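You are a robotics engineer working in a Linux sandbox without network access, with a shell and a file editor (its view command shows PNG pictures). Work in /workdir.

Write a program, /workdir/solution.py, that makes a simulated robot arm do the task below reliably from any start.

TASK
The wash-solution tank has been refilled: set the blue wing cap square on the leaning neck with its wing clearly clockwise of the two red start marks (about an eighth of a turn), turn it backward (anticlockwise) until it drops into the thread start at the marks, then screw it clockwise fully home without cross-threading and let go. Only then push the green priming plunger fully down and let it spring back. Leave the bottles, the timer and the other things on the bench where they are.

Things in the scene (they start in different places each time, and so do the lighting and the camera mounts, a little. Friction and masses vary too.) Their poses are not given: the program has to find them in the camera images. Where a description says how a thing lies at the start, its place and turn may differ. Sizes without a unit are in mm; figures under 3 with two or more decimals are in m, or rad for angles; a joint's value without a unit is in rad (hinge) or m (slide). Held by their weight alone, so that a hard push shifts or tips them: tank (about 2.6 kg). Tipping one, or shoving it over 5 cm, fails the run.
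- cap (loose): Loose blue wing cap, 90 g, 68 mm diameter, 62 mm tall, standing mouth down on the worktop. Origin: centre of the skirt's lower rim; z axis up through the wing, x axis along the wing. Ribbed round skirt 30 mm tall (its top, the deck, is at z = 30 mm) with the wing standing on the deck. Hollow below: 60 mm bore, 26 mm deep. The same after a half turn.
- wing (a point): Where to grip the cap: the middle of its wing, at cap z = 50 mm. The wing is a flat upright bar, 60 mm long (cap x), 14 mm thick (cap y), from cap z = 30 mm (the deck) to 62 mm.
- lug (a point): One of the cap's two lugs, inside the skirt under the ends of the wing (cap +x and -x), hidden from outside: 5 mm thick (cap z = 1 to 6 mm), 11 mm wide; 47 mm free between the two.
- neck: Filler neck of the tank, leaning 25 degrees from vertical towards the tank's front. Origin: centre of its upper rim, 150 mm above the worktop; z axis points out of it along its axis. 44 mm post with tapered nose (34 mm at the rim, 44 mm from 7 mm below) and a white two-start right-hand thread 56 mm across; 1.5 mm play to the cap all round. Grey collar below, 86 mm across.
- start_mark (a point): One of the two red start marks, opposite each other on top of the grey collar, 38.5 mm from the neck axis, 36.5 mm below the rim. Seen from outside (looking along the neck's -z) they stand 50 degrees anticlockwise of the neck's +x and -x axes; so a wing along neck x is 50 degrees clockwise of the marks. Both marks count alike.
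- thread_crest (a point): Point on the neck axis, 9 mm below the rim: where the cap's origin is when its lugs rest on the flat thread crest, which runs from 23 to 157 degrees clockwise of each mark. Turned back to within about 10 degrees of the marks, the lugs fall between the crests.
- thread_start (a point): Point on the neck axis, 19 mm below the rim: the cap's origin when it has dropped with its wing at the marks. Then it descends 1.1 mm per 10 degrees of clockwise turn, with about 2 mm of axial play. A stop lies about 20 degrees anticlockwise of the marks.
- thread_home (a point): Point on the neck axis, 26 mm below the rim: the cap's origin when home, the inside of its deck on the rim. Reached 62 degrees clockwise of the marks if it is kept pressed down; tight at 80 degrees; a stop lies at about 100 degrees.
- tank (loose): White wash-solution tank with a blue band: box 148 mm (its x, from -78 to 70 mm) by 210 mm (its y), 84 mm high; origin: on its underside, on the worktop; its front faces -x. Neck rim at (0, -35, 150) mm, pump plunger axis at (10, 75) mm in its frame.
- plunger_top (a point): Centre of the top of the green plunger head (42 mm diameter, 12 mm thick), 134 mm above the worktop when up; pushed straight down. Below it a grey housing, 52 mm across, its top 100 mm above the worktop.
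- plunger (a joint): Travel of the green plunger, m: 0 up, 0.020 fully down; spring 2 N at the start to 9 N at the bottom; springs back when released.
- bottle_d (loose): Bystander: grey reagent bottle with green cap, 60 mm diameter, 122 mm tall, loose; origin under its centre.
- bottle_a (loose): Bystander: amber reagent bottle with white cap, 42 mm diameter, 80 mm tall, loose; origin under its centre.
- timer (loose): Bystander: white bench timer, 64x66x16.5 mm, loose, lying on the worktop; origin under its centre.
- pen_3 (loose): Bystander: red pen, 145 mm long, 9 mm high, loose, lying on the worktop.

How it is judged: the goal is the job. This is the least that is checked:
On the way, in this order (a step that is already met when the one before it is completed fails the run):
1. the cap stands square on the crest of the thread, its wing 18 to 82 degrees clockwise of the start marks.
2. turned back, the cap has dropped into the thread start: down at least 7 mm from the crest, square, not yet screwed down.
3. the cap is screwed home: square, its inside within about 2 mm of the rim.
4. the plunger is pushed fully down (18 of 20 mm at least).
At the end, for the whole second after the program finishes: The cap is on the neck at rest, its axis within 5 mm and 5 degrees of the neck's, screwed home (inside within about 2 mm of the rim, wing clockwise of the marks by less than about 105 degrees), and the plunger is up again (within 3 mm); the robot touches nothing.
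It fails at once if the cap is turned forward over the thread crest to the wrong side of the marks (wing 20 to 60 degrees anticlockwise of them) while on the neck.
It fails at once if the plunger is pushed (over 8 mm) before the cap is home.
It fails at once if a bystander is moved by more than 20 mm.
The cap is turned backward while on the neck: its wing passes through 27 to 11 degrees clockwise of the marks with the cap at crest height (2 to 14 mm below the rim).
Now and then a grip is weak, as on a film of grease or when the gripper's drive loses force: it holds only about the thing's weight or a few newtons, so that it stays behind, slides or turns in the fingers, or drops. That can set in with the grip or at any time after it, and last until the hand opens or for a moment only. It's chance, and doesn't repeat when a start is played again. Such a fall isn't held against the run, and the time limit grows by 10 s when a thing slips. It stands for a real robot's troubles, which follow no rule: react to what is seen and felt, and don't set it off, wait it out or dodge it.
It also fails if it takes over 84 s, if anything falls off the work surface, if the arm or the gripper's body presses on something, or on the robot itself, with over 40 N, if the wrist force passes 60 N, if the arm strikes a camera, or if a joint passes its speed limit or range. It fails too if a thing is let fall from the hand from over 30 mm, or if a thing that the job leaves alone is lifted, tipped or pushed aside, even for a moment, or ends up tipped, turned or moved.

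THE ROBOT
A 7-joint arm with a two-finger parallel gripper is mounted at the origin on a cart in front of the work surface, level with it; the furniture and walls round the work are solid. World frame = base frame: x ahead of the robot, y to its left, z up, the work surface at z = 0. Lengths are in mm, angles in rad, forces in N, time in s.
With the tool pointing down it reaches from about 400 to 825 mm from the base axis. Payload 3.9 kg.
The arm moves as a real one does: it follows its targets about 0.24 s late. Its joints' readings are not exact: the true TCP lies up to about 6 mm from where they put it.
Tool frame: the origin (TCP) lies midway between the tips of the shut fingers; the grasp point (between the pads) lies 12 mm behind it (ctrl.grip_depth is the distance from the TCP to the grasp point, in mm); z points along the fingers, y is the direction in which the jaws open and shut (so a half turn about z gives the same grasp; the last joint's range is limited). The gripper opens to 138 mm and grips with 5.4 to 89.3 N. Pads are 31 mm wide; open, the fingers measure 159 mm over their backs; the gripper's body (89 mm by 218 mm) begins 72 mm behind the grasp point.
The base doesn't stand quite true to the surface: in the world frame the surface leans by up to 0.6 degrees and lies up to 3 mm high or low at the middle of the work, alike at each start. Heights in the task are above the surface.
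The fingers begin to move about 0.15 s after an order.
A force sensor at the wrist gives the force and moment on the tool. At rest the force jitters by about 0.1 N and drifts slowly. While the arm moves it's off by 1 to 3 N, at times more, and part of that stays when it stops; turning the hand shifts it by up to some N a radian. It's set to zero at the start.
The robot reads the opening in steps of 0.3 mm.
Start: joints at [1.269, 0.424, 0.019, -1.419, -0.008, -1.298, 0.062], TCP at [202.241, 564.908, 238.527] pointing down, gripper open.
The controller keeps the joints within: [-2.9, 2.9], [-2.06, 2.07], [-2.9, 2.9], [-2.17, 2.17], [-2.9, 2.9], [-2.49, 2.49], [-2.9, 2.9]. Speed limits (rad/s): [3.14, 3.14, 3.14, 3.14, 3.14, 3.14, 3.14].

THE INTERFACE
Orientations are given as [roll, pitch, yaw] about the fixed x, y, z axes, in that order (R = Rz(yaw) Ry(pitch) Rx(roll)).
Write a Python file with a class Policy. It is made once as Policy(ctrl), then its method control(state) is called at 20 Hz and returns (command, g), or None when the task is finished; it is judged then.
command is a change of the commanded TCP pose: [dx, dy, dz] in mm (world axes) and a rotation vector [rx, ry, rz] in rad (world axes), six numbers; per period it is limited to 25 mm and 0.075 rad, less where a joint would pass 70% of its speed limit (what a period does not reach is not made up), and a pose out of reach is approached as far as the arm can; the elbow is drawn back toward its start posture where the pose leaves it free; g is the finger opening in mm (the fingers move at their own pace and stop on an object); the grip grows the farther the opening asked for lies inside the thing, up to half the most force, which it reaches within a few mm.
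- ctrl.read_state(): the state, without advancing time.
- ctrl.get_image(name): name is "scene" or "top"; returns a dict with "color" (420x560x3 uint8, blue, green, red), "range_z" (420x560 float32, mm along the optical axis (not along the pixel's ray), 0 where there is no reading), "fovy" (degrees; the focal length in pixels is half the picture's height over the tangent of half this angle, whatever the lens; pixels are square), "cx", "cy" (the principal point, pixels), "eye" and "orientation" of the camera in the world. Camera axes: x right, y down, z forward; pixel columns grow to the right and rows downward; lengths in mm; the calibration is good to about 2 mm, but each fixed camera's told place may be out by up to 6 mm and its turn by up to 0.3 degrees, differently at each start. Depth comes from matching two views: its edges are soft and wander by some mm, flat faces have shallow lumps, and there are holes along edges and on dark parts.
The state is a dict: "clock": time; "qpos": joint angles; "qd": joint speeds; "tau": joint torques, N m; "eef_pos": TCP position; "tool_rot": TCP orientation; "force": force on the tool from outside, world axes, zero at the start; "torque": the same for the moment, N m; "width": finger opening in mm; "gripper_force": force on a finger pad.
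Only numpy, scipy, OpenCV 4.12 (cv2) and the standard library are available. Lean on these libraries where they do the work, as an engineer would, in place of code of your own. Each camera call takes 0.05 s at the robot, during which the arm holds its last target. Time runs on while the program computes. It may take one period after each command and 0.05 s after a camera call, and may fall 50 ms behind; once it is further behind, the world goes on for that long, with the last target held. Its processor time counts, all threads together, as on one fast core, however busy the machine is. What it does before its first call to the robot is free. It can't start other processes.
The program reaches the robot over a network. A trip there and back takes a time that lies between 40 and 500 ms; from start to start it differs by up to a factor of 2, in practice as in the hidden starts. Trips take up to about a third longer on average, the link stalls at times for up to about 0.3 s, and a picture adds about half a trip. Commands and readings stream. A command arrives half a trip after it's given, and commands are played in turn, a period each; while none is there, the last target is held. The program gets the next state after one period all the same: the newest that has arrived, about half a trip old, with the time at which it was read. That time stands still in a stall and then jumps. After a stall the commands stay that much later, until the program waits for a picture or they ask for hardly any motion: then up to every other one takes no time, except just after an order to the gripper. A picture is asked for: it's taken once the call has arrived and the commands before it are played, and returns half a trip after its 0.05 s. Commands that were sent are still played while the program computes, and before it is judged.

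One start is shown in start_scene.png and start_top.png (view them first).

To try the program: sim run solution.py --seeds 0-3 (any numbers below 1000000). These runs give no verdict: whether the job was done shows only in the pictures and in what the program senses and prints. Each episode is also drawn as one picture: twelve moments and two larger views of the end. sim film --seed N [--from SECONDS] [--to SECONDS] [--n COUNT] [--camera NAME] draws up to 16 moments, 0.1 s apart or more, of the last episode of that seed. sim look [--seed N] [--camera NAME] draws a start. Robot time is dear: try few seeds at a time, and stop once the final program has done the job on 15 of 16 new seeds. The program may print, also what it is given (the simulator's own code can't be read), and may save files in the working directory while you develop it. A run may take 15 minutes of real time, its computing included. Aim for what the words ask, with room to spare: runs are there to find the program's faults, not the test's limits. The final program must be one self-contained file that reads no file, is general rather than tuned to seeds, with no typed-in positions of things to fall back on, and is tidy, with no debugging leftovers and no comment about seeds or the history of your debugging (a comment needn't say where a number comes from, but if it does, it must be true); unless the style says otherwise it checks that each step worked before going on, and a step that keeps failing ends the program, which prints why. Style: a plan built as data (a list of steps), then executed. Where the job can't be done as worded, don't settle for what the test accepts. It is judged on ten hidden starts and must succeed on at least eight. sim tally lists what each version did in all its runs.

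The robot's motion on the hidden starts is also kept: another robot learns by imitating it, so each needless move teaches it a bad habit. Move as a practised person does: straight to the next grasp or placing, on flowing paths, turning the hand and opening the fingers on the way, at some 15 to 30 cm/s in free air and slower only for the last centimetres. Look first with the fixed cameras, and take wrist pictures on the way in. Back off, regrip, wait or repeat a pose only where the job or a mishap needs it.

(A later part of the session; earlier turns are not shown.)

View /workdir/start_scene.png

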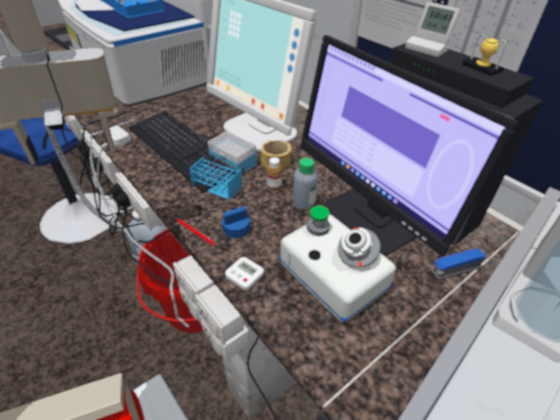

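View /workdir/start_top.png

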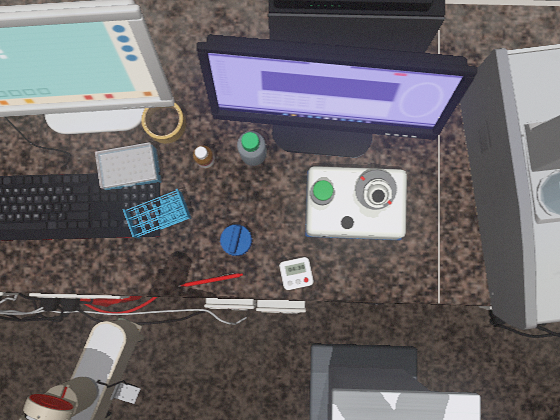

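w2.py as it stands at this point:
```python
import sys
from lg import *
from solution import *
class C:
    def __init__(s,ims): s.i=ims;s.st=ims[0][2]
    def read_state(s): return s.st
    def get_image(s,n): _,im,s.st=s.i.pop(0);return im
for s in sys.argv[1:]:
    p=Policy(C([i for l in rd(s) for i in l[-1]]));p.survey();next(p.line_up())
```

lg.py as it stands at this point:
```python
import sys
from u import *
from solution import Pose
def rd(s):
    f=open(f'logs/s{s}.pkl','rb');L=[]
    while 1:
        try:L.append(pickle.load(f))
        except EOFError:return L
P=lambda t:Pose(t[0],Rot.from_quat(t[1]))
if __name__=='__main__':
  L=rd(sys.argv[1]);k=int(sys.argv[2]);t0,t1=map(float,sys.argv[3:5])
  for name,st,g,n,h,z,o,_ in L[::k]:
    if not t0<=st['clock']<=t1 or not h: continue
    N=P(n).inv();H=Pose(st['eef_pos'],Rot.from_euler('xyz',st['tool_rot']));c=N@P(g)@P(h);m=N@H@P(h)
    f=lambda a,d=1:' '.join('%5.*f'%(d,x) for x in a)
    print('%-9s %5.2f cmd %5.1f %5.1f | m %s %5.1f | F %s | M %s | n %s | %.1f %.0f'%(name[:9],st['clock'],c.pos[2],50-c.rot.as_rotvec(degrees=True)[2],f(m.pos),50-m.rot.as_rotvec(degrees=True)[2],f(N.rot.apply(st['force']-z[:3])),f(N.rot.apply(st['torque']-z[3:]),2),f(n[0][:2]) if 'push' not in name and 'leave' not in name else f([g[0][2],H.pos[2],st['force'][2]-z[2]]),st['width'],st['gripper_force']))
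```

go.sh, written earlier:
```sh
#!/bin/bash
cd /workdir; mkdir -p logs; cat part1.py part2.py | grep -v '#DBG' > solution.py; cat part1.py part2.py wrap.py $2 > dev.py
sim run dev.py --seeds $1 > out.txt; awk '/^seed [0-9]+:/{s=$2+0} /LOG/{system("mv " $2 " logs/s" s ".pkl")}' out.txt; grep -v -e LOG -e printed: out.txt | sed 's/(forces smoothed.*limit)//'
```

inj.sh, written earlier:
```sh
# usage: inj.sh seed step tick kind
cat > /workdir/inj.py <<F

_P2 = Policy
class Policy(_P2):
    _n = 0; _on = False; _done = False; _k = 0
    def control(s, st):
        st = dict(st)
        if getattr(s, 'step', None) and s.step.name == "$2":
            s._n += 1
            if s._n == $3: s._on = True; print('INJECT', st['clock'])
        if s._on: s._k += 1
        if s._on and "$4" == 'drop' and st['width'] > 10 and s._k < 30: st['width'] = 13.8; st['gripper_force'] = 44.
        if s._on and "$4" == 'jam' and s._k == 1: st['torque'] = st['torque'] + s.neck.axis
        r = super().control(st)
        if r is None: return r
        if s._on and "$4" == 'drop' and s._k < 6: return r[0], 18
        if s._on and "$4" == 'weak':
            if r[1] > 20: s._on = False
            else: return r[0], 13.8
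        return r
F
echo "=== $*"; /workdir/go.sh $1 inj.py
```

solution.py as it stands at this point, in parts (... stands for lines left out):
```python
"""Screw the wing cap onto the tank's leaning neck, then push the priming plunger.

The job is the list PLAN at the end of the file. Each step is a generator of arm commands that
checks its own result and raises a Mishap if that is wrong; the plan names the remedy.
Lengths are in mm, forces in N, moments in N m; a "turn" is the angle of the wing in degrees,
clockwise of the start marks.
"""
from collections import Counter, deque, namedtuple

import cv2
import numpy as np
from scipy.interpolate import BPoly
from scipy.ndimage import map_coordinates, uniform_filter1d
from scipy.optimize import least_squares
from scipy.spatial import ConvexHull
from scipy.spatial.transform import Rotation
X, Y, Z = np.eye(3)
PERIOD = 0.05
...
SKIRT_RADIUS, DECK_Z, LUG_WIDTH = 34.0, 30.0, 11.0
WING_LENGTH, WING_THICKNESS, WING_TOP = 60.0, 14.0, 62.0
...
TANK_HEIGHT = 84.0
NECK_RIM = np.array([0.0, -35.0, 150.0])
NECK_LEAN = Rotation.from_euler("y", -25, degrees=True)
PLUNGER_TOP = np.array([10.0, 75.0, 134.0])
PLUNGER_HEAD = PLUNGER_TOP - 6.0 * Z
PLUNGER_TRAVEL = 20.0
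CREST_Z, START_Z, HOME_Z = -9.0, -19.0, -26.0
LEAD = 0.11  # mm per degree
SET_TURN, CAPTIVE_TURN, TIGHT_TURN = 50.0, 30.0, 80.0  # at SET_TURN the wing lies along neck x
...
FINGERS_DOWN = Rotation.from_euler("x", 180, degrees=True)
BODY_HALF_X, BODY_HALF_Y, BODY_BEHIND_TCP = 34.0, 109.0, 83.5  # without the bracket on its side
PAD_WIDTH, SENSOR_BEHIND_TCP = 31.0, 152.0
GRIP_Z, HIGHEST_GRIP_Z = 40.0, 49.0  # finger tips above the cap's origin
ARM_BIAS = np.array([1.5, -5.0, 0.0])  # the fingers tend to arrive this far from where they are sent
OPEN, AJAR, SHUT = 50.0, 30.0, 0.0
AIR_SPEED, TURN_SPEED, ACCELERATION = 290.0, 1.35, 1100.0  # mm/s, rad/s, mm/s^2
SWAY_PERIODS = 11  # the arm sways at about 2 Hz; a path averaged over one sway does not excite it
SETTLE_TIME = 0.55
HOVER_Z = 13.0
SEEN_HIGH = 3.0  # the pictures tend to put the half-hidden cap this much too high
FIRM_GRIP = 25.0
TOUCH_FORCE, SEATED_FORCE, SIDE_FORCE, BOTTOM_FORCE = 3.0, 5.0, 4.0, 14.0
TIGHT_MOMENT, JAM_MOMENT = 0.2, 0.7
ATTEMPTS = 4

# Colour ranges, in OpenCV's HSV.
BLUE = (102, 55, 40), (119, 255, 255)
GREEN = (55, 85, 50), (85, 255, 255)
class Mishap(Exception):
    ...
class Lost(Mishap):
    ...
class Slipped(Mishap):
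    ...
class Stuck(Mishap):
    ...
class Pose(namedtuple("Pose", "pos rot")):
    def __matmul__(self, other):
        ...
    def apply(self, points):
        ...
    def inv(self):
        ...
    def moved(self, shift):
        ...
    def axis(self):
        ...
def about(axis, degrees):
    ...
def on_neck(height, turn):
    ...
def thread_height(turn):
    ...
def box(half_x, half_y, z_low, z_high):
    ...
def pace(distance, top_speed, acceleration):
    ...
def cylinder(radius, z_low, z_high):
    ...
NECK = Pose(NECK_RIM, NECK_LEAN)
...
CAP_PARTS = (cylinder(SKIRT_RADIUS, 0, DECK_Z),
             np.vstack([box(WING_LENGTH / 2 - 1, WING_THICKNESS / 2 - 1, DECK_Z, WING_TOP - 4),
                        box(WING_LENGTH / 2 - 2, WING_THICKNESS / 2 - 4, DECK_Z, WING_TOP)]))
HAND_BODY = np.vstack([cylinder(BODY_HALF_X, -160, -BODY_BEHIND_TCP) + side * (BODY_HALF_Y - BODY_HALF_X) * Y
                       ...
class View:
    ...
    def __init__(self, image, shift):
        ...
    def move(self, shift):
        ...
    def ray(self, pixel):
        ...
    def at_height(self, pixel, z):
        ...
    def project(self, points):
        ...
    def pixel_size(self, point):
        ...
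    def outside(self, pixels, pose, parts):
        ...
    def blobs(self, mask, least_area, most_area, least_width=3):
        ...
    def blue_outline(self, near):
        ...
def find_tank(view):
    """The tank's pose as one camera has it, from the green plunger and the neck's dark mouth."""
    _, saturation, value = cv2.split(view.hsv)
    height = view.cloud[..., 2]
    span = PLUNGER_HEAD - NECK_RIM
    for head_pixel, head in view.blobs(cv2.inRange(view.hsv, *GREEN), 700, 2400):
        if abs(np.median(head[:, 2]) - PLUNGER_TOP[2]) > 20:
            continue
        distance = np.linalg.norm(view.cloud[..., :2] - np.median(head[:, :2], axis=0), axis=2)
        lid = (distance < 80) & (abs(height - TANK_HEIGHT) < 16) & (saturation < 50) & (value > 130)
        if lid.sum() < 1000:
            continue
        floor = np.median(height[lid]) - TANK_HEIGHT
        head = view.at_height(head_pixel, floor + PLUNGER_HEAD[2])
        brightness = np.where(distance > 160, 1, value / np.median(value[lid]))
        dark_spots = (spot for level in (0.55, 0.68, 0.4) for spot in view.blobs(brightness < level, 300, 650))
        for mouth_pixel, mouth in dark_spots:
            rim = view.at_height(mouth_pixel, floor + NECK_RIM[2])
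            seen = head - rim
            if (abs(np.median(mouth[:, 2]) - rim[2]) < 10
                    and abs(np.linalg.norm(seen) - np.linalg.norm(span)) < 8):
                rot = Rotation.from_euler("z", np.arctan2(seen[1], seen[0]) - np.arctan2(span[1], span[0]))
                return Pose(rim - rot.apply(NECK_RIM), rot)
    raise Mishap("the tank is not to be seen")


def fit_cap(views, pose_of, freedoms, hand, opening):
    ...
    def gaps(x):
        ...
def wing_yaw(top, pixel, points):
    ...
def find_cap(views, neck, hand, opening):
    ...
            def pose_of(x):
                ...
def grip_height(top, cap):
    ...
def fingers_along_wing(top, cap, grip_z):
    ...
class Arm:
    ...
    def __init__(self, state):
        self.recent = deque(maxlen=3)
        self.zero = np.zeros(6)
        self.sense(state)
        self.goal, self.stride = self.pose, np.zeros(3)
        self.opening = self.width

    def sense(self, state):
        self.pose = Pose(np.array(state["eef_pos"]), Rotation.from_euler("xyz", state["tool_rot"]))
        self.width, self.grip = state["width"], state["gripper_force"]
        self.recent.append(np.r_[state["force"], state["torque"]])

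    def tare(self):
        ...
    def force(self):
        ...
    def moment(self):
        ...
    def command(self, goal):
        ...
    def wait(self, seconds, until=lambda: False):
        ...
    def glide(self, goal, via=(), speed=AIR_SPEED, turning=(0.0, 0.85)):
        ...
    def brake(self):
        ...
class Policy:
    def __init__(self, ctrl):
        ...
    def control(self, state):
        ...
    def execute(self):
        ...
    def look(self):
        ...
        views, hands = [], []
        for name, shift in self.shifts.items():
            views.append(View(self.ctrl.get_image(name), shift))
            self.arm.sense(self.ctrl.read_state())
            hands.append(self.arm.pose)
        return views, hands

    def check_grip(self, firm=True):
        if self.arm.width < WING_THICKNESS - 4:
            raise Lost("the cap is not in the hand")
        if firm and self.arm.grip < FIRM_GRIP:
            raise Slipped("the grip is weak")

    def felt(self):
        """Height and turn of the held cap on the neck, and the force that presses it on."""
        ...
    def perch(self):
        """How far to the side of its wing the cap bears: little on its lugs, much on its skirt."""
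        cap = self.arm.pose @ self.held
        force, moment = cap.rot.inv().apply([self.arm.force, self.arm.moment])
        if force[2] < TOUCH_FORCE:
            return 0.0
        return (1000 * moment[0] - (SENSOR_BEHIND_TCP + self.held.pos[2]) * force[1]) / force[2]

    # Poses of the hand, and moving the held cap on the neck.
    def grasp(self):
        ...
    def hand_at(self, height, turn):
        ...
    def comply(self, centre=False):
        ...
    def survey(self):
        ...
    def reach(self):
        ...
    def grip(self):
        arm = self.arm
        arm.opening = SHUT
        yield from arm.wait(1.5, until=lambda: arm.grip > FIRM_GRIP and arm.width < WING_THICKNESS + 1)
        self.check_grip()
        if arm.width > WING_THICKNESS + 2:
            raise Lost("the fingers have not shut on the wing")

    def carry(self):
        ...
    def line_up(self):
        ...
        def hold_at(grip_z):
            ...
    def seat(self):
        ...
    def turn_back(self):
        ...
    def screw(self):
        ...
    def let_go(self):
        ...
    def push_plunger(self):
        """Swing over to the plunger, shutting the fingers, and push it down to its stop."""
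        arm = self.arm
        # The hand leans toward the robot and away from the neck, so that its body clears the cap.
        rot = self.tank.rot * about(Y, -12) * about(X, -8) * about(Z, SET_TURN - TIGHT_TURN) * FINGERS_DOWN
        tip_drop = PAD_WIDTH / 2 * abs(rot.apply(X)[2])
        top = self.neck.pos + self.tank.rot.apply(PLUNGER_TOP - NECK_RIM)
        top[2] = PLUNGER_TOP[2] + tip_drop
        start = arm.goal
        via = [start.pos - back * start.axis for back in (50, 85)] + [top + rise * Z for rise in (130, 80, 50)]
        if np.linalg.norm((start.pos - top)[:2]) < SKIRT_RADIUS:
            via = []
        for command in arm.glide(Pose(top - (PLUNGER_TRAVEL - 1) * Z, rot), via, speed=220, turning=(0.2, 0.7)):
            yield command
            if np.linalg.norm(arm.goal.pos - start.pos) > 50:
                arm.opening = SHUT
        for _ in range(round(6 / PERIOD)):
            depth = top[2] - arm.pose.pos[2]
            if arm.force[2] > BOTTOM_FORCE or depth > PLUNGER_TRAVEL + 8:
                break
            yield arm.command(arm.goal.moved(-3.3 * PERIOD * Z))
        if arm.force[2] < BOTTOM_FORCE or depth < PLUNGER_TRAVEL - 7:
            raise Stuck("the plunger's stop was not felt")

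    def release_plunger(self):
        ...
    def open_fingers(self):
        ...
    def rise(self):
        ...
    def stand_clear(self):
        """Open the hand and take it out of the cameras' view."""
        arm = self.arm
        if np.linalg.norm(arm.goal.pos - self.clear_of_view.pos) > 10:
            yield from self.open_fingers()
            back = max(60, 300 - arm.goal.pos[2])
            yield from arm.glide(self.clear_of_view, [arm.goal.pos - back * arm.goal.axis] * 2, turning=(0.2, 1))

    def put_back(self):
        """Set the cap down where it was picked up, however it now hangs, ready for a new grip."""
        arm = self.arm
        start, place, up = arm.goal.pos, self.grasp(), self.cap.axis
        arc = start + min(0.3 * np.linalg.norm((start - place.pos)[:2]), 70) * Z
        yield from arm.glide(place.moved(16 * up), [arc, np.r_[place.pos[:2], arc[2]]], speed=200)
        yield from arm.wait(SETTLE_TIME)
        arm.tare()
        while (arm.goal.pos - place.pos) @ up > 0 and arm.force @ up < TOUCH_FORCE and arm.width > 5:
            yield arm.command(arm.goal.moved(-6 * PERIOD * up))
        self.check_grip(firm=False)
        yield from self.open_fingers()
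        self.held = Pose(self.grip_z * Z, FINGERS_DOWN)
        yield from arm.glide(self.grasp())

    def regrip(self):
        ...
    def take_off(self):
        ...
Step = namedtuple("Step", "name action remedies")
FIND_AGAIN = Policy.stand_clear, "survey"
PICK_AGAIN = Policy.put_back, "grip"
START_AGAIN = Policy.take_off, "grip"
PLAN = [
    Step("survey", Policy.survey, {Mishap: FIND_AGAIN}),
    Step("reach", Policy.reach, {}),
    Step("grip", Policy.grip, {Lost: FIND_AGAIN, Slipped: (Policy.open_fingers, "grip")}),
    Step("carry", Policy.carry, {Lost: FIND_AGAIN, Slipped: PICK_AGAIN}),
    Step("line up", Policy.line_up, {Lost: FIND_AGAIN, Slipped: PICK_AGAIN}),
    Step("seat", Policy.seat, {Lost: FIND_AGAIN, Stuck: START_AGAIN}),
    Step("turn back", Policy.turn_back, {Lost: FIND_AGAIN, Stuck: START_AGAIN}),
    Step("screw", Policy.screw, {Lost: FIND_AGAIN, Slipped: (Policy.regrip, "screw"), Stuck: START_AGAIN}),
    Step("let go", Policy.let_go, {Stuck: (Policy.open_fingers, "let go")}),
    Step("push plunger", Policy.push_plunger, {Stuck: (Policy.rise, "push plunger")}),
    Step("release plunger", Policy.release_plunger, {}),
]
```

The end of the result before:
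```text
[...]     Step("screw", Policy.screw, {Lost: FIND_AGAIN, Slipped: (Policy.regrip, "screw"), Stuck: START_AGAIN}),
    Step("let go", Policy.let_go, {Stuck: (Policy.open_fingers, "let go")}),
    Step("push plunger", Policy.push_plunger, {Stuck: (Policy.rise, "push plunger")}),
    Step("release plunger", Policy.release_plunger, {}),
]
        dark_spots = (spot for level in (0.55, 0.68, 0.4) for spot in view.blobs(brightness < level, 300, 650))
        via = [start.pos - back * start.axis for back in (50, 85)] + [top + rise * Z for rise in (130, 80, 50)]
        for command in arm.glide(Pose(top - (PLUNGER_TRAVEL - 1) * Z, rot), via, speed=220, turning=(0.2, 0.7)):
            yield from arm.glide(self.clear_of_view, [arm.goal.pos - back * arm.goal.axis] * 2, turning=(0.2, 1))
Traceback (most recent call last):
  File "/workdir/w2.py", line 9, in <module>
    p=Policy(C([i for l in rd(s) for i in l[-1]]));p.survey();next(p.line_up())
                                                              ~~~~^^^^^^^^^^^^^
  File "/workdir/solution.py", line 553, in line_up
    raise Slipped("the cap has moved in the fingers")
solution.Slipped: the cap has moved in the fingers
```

```bash
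cd /workdir; python3 - <<'E'
def sub(s,a,b):
    assert a in s,a
    return s.replace(a,b)
s=open('part1.py').read()
s=sub(s,"(0.55, 0.68, 0.4) for spot","(0.55, 0.68, 0.4)\n                      for spot")
s=sub(s,"""Each step is a generator of arm commands that
checks its own result and raises a Mishap if that is wrong; the plan names the remedy.""","""A step yields arm commands, and raises a Mishap
when what is seen or felt is not as it should be; the plan names the remedy.""")
open('part1.py','w').write(s)
s=open('part2.py').read()
s=sub(s,'''        yield from arm.glide(place.moved(16 * up), [arc''','''        # No lower at speed than the top of the wing: the cap may have stayed behind.
        above = np.clip((start - place.pos) @ up, 0, WING_TOP + 2 - self.grip_z)
        yield from arm.glide(place.moved(above * up), [arc''')
s=sub(s,''' < TOUCH_FORCE and arm.width > 5:
            yield arm.command(arm.goal.moved(-6 * PERIOD * up))
        self.check_grip(firm=False)
''',''' < TOUCH_FORCE:
            self.check_grip(firm=False)
            speed = 6 if arm.grip > FIRM_GRIP else 15
            yield arm.command(arm.goal.moved(-speed * PERIOD * up))
''')
s=sub(s,'''        via = [start.pos - back * start.axis for back in (50, 85)] + [top + rise * Z for rise in (130, 80, 50)]
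        if np.linalg.norm((start.pos - top)[:2]) < SKIRT_RADIUS:
            via = []
        for command in arm.glide(Pose(top - (PLUNGER_TRAVEL - 1) * Z, rot), via,''','''        via = []
        if np.linalg.norm((start.pos - top)[:2]) > SKIRT_RADIUS:
            via += [start.pos - back * start.axis for back in (50, 85)]
            via += [top + rise * Z for rise in (130, 80, 50)]
        nearly_down = Pose(top - (PLUNGER_TRAVEL - 1) * Z, rot)
        for command in arm.glide(nearly_down, via,''')
s=sub(s,'''            back = max(60, 300 - arm.goal.pos[2])
            yield from arm.glide(self.clear_of_view, [arm.goal.pos - back * arm.goal.axis] * 2,''','''            back = arm.goal.pos - max(60, 300 - arm.goal.pos[2]) * arm.goal.axis
            yield from arm.glide(self.clear_of_view, [back, back],''')
s=sub(s,'''        if arm.width > WING_THICKNESS + 2:
''','''        if arm.width > WING_THICKNESS + 2 or np.linalg.norm(arm.pose.pos - arm.goal.pos) > 12:
''')
open('part2.py','w').write(s)
E
cat part1.py part2.py > solution.py; python3 w2.py $(seq 10 22) | paste - - - | cut -f1,3; bash inj.sh 24 carry 6 weak; awk 'length>110' solution.py; grep -c DBG solution.py; sim run solution.py --seeds 100-107 | sed 's/(forces smoothed.*limit)//' | grep -v printed:
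```

```text
standing [466.2 303.6   0. ] [  0.   0. 113.] 1.0	sight 0.99 along -0.0 err [ 0.2  2.1 -2.6] slid 0.7
standing [522.8 339.    0. ] [ 0.  0. 56.] 0.99	sight 0.94 along -4.5 err [ 6.   4.7 -5.1] slid 0.9
standing [525.2 373.8   0. ] [ -0.  -0. -24.] 1.0	sight 0.92 along 2.75 err [ 0.7 -0.6 -2. ] slid 1.5
standing [452.8 441.1   0. ] [ 0.  0. 11.] 1.0	sight 0.96 along 3.75 err [ 0.8  2.7 -3.1] slid 0.5
standing [448.2 463.4   0. ] [ 0.  0. 92.] 0.82	sight 0.93 along 4.5 err [ 1.6 -1.7 -3.5] slid 0.5
standing [476.5 378.    0. ] [ 0.  0. 64.] 0.89	sight 0.97 along -1.25 err [ 1.   5.1 -5.3] slid -1.4
standing [451.6 357.7   0. ] [ -0.  -0. -45.] 0.82	sight 1.0 along 15.5 err [-144.2  755.5 -431.3] slid -448.8
=== 24 carry 6 weak
seed 24: ran (30.61 s, 0.08 s of it while the program computed)
  peaks : {'wrist_N': 26.21, 'joint_speed': 0.35}
    standing [566.6 360.1   0. ] [ -0.  -0. -53.] 1.0
    neck [561.  23. 150.] -1.0 grip z 40.0
    INJECT 4.825
    'carry': the grip is weak; going on from 'grip'
       at 5.5667
    sight 1.0 along -5.75 err [ 2.8 -1.  -6.3] slid -1.5
    crest -10.4 moved [ 2.8 -1.  -1.3] 17.1333
    dropped 19.8
    tight h -26.9 turn 79.2 cmd 83.9 M 0.21 23.0
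    plunger 21.7 27.3
    head [149.5   2.1]
    Done: the cap is home and the plunger has been pushed.
seed 24 drawn, picture: /workdir/pics/film_38_24.png
1 run
0
seed 100: ran (28.17 s, 0.07 s of it while the program computed)
  peaks : {'wrist_N': 21.35, 'joint_speed': 0.3}
    'carry': the grip is weak; going on from 'grip'
    Done: the cap is home and the plunger has been pushed.
seed 101: ran (23.07 s, 0.07 s of it while the program computed)
  peaks : {'wrist_N': 22.94, 'joint_speed': 0.37}
    Done: the cap is home and the plunger has been pushed.
seed 102: ran (23.77 s, 0.07 s of it while the program computed)
  peaks : {'wrist_N': 19.69, 'joint_speed': 0.32}
    Done: the cap is home and the plunger has been pushed.
seed 103: ran (29.52 s, 0.07 s of it while the program computed)
  peaks : {'wrist_N': 29.37, 'joint_speed': 0.29}
    'carry': the grip is weak; going on from 'grip'
    Done: the cap is home and the plunger has been pushed.
seed 104: ran (28.0 s, 0.07 s of it while the program computed)
  peaks : {'wrist_N': 27.91, 'joint_speed': 0.41}
    'carry': the grip is weak; going on from 'grip'
    Done: the cap is home and the plunger has been pushed.
seed 105: ran (27.22 s, 0.08 s of it while the program computed)
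  peaks : {'wrist_N': 28.92, 'joint_speed': 0.49}
    'carry': the grip is weak; going on from 'grip'
    Done: the cap is home and the plunger has been pushed.
seed 106: ran (26.65 s, 0.08 s of it while the program computed)
  peaks : {'wrist_N': 25.84, 'joint_speed': 0.26}
    Done: the cap is home and the plunger has been pushed.
seed 107: ran (22.86 s, 0.07 s of it while the program computed)
  peaks : {'wrist_N': 23.89, 'joint_speed': 0.34}
    Done: the cap is home and the plunger has been pushed.
seed 100 drawn, picture: /workdir/pics/film_46_100.png
seed 101 drawn, picture: /workdir/pics/film_46_101.png
seed 102 drawn, picture: /workdir/pics/film_46_102.png
seed 103 drawn, picture: /workdir/pics/film_46_103.png
seed 104 drawn, picture: /workdir/pics/film_46_104.png
seed 105 drawn, picture: /workdir/pics/film_46_105.png
seed 106 drawn, picture: /workdir/pics/film_46_106.png
seed 107 drawn, picture: /workdir/pics/film_46_107.png
8 run
Traceback (most recent call last):
  File "/workdir/w2.py", line 9, in <module>
    p=Policy(C([i for l in rd(s) for i in l[-1]]));p.survey();next(p.line_up())
                                                              ~~~~^^^^^^^^^^^^^
  File "/workdir/solution.py", line 554, in line_up
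    raise Slipped("the cap has moved in the fingers")
solution.Slipped: the cap has moved in the fingers
```

```bash
cd /workdir; cat > cut.py <<'E'

_P2 = Policy
class Policy(_P2):
    def control(s, st):
        if getattr(s,'step',None) and s.step.name=='carry' and s.arm.goal.pos[1]<150: return None
        return super().control(st)
E
for s in 100 103-105; do ./go.sh $s cut.py | grep -v -e standing -e neck -e drawn; done; python3 -c "
from lg import *
for s in (100,103,104,105):
    L=rd(s);print(s,' '.join('%.0f'%l[1]['gripper_force'] for l in L if l[0]=='carry')[:330])
import cv2
a=[cv2.imread(f'pics/film_46_{s}.png') for s in range(100,108)]
t=[np.hstack([cv2.resize(x[60:205,70:250],(360,290)),x[795:1085,740:1100],x[795:1085,270:520]]) for x in a]
cv2.imwrite('a.png',np.vstack([np.hstack(t[i:i+2]) for i in range(0,8,2)]))"
```

View /workdir/a.png

```text
seed 100: ran (7.35 s, 0.09 s of it while the program computed)
  peaks : {'wrist_N': 7.23, 'joint_speed': 0.18}
1 run
seed 103: ran (7.67 s, 0.09 s of it while the program computed)
  peaks : {'wrist_N': 8.1, 'joint_speed': 0.25}
seed 104: ran (7.47 s, 0.1 s of it while the program computed)
  peaks : {'wrist_N': 10.66, 'joint_speed': 0.19}
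seed 105: ran (16.66 s, 0.09 s of it while the program computed)
  peaks : {'wrist_N': 4.64, 'joint_speed': 0.49}
    'carry': the grip is weak; going on from 'grip'
       at 5.6333
3 run
100 45 45 45 45 45 45 45 45 45 45 45 45 45 45 45 45 45 45 45 45 45 45 45 45 45 45 45 45 45 45 45 45
103 44 44 44 44 44 44 44 44 44 44 44 44 44 44 44 44 44 44 44 44 44 44 44 44 44 44 44 44 44 44 44 44
104 44 44 44 44 45 45 45 45 45 45 44 44 44 44 44 44 44 44 44 44 44 44 44 44 44 44 44 44 44 44 44 44
105 44 44 44 44 44 44 44 44 44 44 44 44 44 44 44 44 44 44 14 7 45 45 45 45 45 45 45 45 45 45 45 45 45 45 45 45 45 45 45 45 45 45 45 45 45 45 45 45 45 45 45 45 45 45 45 45 45 45 45 45 45 45 45 45 45 45 45 45 45 45 45 45 45 45 45 45 45 45 45 45 45 45 45 45 45 45 45 45 45 45 45 45 45 45 45 45 45 45 45 45 45 45 45 45 45 45 45 45 45 45 4
```

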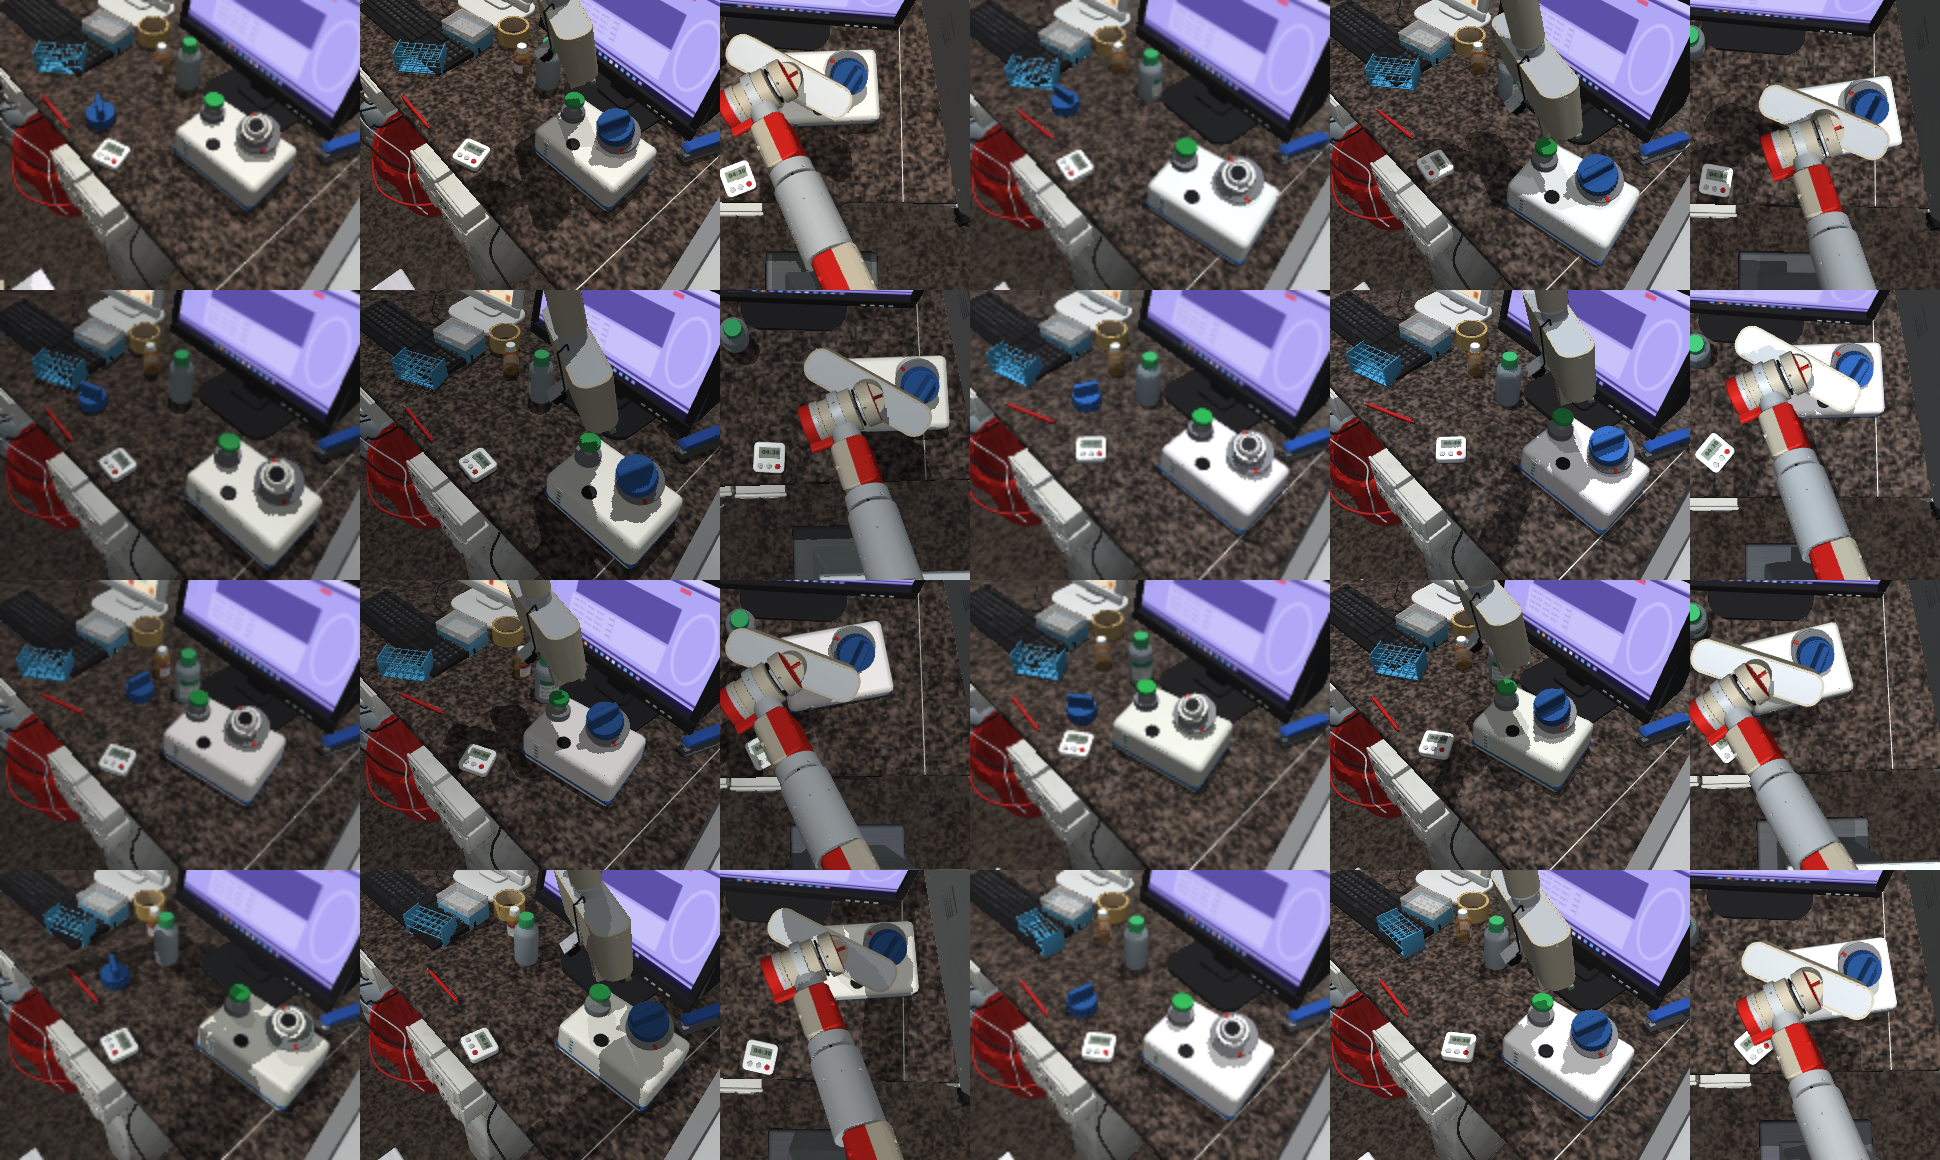

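```bash
cd /workdir; python3 - <<'E'
def sub(s,a,b):
    assert a in s,a
    return s.replace(a,b)
s=open('part1.py').read()
s=sub(s,"FIRM_GRIP = 25.0","FIRM_GRIP, SLACK_GRIP = 25.0, 3.0")
open('part1.py','w').write(s)
s=open('part2.py').read()
s=sub(s,"        self.recent = deque(maxlen=3)\n","        self.recent, self.recent_grips = deque(maxlen=3), deque(maxlen=3)\n")
s=sub(s,'''state["torque"]])
''','''state["torque"]])
        self.recent_grips.append(self.grip)
''')
s=sub(s,'''    def check_grip(self, firm=True):
''','''    def check_grip(self, firm=True):
        """The wing must be in the fingers; with `firm`, the grip must not stay weak or go slack."""
''')
s=sub(s,"if firm and self.arm.grip < FIRM_GRIP:","if firm and (max(self.arm.recent_grips) < FIRM_GRIP or self.arm.grip < SLACK_GRIP):")
open('part2.py','w').write(s)
E
cat part1.py part2.py | grep -v '#DBG' > solution.py; sim run solution.py --seeds 200-207 | sed 's/(forces smoothed.*limit)//' | grep -v printed:
```

```text
seed 200: ran (25.57 s, 0.07 s of it while the program computed)
  peaks : {'wrist_N': 21.45, 'joint_speed': 0.37}
    Done: the cap is home and the plunger has been pushed.
seed 201: ran (22.53 s, 0.07 s of it while the program computed)
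  peaks : {'wrist_N': 20.14, 'joint_speed': 0.24}
    Done: the cap is home and the plunger has been pushed.
seed 202: ran (24.15 s, 0.07 s of it while the program computed)
  peaks : {'wrist_N': 21.5, 'joint_speed': 0.36}
    Done: the cap is home and the plunger has been pushed.
seed 203: ran (24.96 s, 0.08 s of it while the program computed)
  peaks : {'wrist_N': 24.12, 'joint_speed': 0.53}
    Done: the cap is home and the plunger has been pushed.
seed 204: ran (23.25 s, 0.07 s of it while the program computed)
  peaks : {'wrist_N': 23.73, 'joint_speed': 0.28}
    Done: the cap is home and the plunger has been pushed.
seed 205: ran (36.47 s, 0.16 s of it while the program computed)
  peaks : {'wrist_N': 23.95, 'joint_speed': 0.27}
    'carry': the grip is weak; going on from 'grip'
    'carry': the cap is not in the hand; going on from 'survey'
    'carry': the grip is weak; going on from 'grip'
    Done: the cap is home and the plunger has been pushed.
seed 206: ran (23.64 s, 0.08 s of it while the program computed)
  peaks : {'wrist_N': 20.26, 'joint_speed': 0.31}
    Done: the cap is home and the plunger has been pushed.
seed 207: ran (24.52 s, 0.07 s of it while the program computed)
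  peaks : {'wrist_N': 26.03, 'joint_speed': 0.49}
    Done: the cap is home and the plunger has been pushed.
seed 200 drawn, picture: /workdir/pics/film_58_200.png
seed 201 drawn, picture: /workdir/pics/film_58_201.png
seed 202 drawn, picture: /workdir/pics/film_58_202.png
seed 203 drawn, picture: /workdir/pics/film_58_203.png
seed 204 drawn, picture: /workdir/pics/film_58_204.png
seed 205 drawn, picture: /workdir/pics/film_58_205.png
seed 206 drawn, picture: /workdir/pics/film_58_206.png
seed 207 drawn, picture: /workdir/pics/film_58_207.png
8 run
```

```bash
cd /workdir; sim run solution.py --seeds 208-215 | sed 's/(forces smoothed.*limit)//' | grep -v -e printed: -e drawn; python3 -c "
import cv2,glob,numpy as np
a=[cv2.imread(glob.glob(f'pics/film_*_{s}.png')[0]) for s in range(200,216)]
t=[cv2.resize(np.hstack([cv2.resize(x[60:205,70:250],(360,290)),x[795:1085,740:1100]]),None,fx=.7,fy=.7,interpolation=cv2.INTER_AREA) for x in a]
cv2.imwrite('a.png',np.vstack([np.hstack(t[i:i+4]) for i in range(0,16,4)]))"; sim tally solution.py; python3 - <<'E'
import re
s=open('/workdir/solution.py').read()
print([n for n in set(re.findall(r'\b[A-Z][A-Z_]{2,}\b',s))|set(re.findall(r'def (\w+)',s)) if len(re.findall(r'\b'+n+r'\b',s))<2]); print([l for l in s.splitlines() if 'print' in l or 'seed' in l or 'DBG' in l or 'open(' in l])
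E
```

View /workdir/a.png

View /workdir/pics/film_58_205.png

```text
seed 208: ran (23.67 s, 0.07 s of it while the program computed)
  peaks : {'wrist_N': 18.98, 'joint_speed': 0.28}
    Done: the cap is home and the plunger has been pushed.
seed 209: ran (23.81 s, 0.08 s of it while the program computed)
  peaks : {'wrist_N': 22.51, 'joint_speed': 0.22}
    Done: the cap is home and the plunger has been pushed.
seed 210: ran (23.7 s, 0.07 s of it while the program computed)
  peaks : {'wrist_N': 18.47, 'joint_speed': 0.34}
    Done: the cap is home and the plunger has been pushed.
seed 211: ran (22.77 s, 0.08 s of it while the program computed)
  peaks : {'wrist_N': 17.86, 'joint_speed': 0.22}
    Done: the cap is home and the plunger has been pushed.
seed 212: ran (24.27 s, 0.07 s of it while the program computed)
  peaks : {'wrist_N': 23.34, 'joint_speed': 0.25}
    Done: the cap is home and the plunger has been pushed.
seed 213: ran (23.17 s, 0.08 s of it while the program computed)
  peaks : {'wrist_N': 21.13, 'joint_speed': 0.22}
    Done: the cap is home and the plunger has been pushed.
seed 214: ran (29.86 s, 0.07 s of it while the program computed)
  peaks : {'wrist_N': 18.48, 'joint_speed': 0.3}
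    'carry': the grip is weak; going on from 'grip'
    Done: the cap is home and the plunger has been pushed.
seed 215: ran (31.13 s, 0.14 s of it while the program computed)
  peaks : {'wrist_N': 22.22, 'joint_speed': 0.43}
    'carry': the grip is weak; going on from 'grip'
    'carry': the cap is not in the hand; going on from 'survey'
    Done: the cap is home and the plunger has been pushed.
8 run
versions 1-7: 29 runs
version 8, dev.py: 1 runs, on seeds 17; peak wrist force 3 N, highest fall 701 mm, largest shift of a thing to be left alone 0 mm
version 9, dev.py: 1 runs, on seeds 18; peak wrist force 32 N, highest fall 1 mm, largest shift of a thing to be left alone 0 mm
version 10, dev.py: 1 runs, on seeds 19; peak wrist force 25 N, highest fall 0 mm, largest shift of a thing to be left alone 0 mm
version 11, dev.py: 1 runs, on seeds 20; peak wrist force 18 N, highest fall 62 mm, largest shift of a thing to be left alone 0 mm
version 12, dev.py: 1 runs, on seeds 21; peak wrist force 30 N, highest fall 0 mm, largest shift of a thing to be left alone 0 mm
version 13, dev.py: 1 runs, on seeds 22; peak wrist force 33 N, highest fall 0 mm, largest shift of a thing to be left alone 0 mm
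version 14, dev.py: 1 runs, on seeds 23; peak wrist force 31 N, highest fall 1 mm, largest shift of a thing to be left alone 0 mm
version 15, dev.py: 1 runs, on seeds 22; peak wrist force 22 N, highest fall 0 mm, largest shift of a thing to be left alone 0 mm
version 16, dev.py: 1 runs, on seeds 24; peak wrist force 26 N, highest fall 1 mm, largest shift of a thing to be left alone 0 mm
version 17, solution.py: 8 runs, on seeds 100-107; peak wrist force 29 N, highest fall 2 mm, largest shift of a thing to be left alone 0 mm
version 18, dev.py: 4 runs, on seeds 100,103-105; peak wrist force 11 N, highest fall 0 mm, largest shift of a thing to be left alone 0 mm
version 19, solution.py as it stands: 16 runs, on seeds 200-215; peak wrist force 26 N, highest fall 0 mm, largest shift of a thing to be left alone 0 mm
['RETR_EXTERNAL', 'CHAIN_APPROX_NONE', 'HSV', 'control', '__matmul__']
['                        print(f"Giving up at \'{step.name}\': {mishap}")', '                    print(f"\'{step.name}\': {mishap}; going on from \'{resume}\'")', '        print("Done: the cap is home and the plunger has been pushed.")']
```

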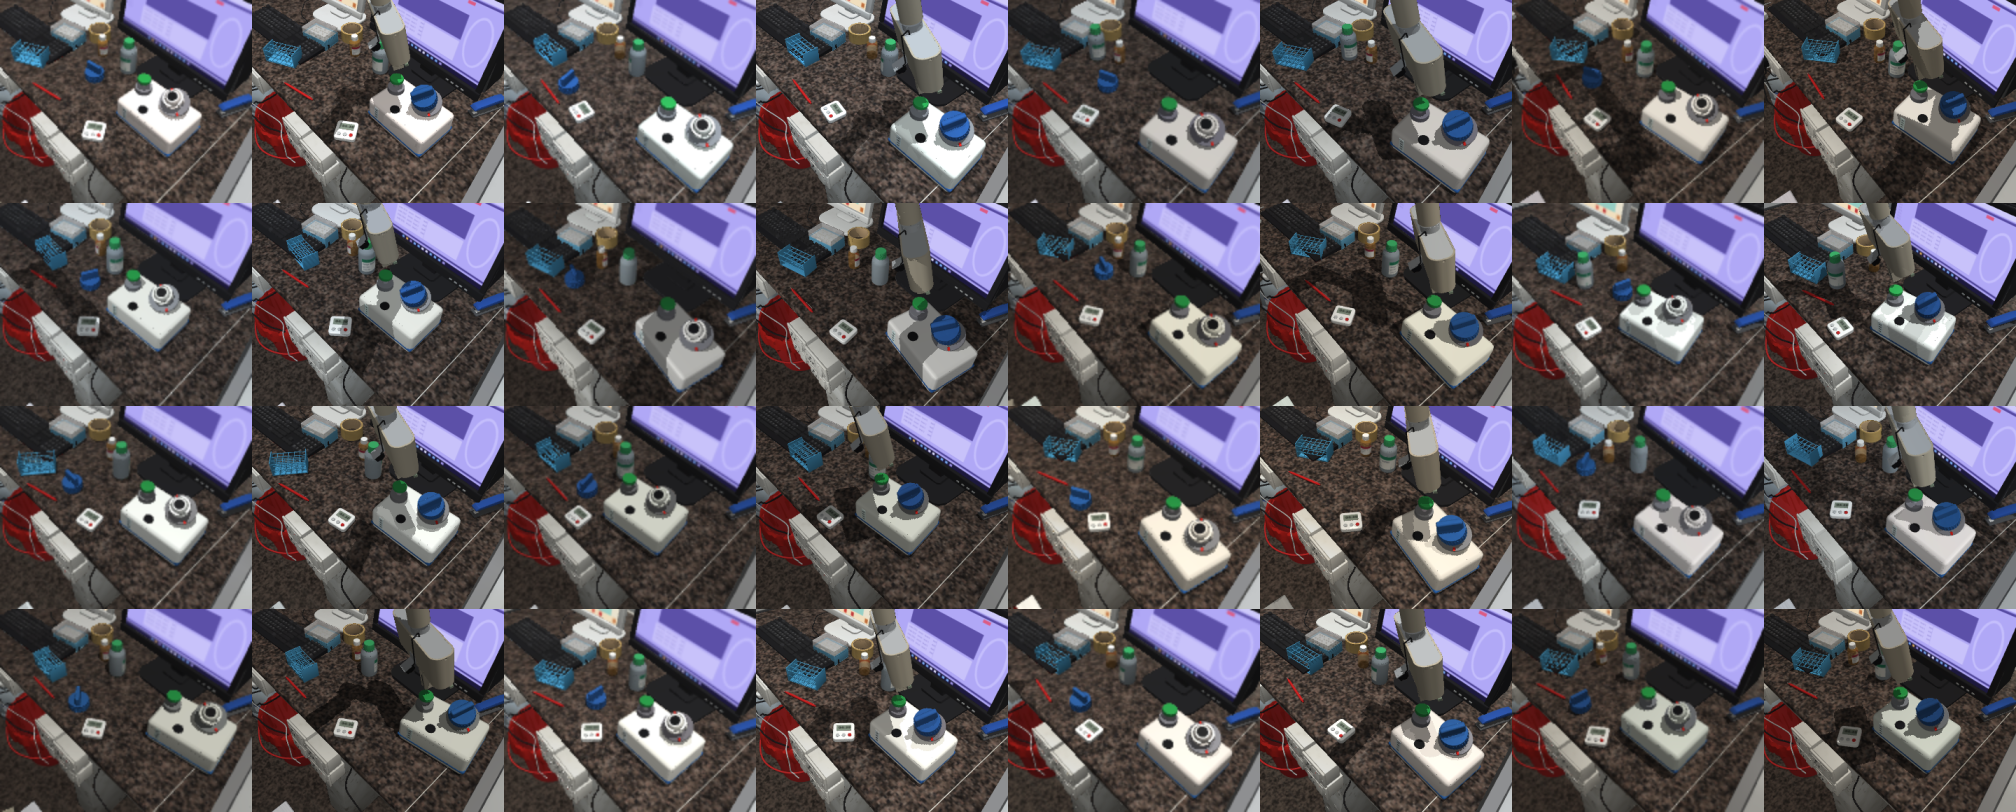

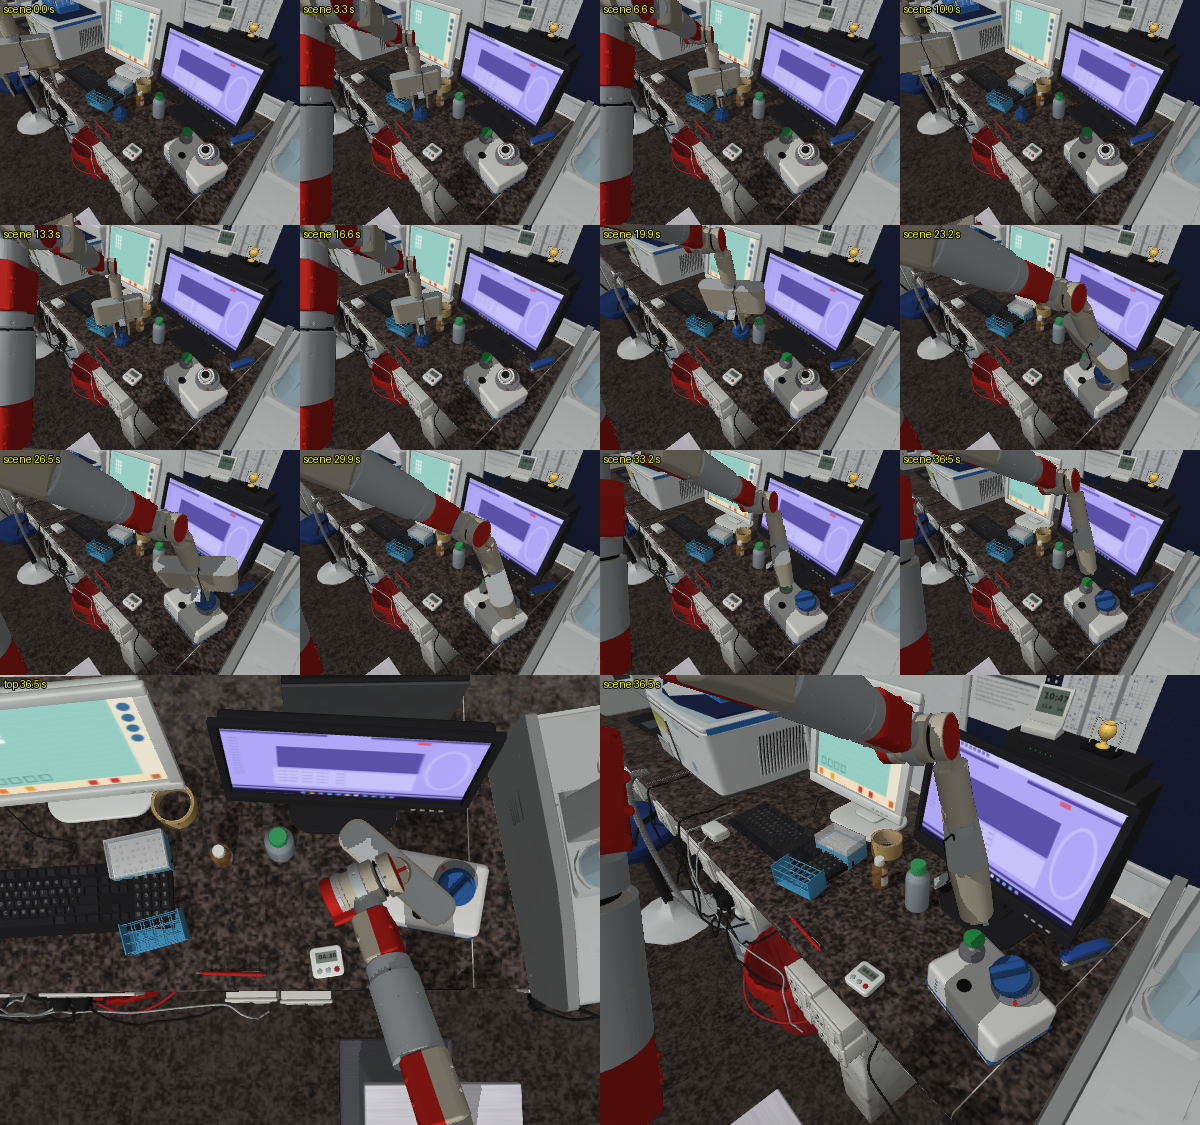

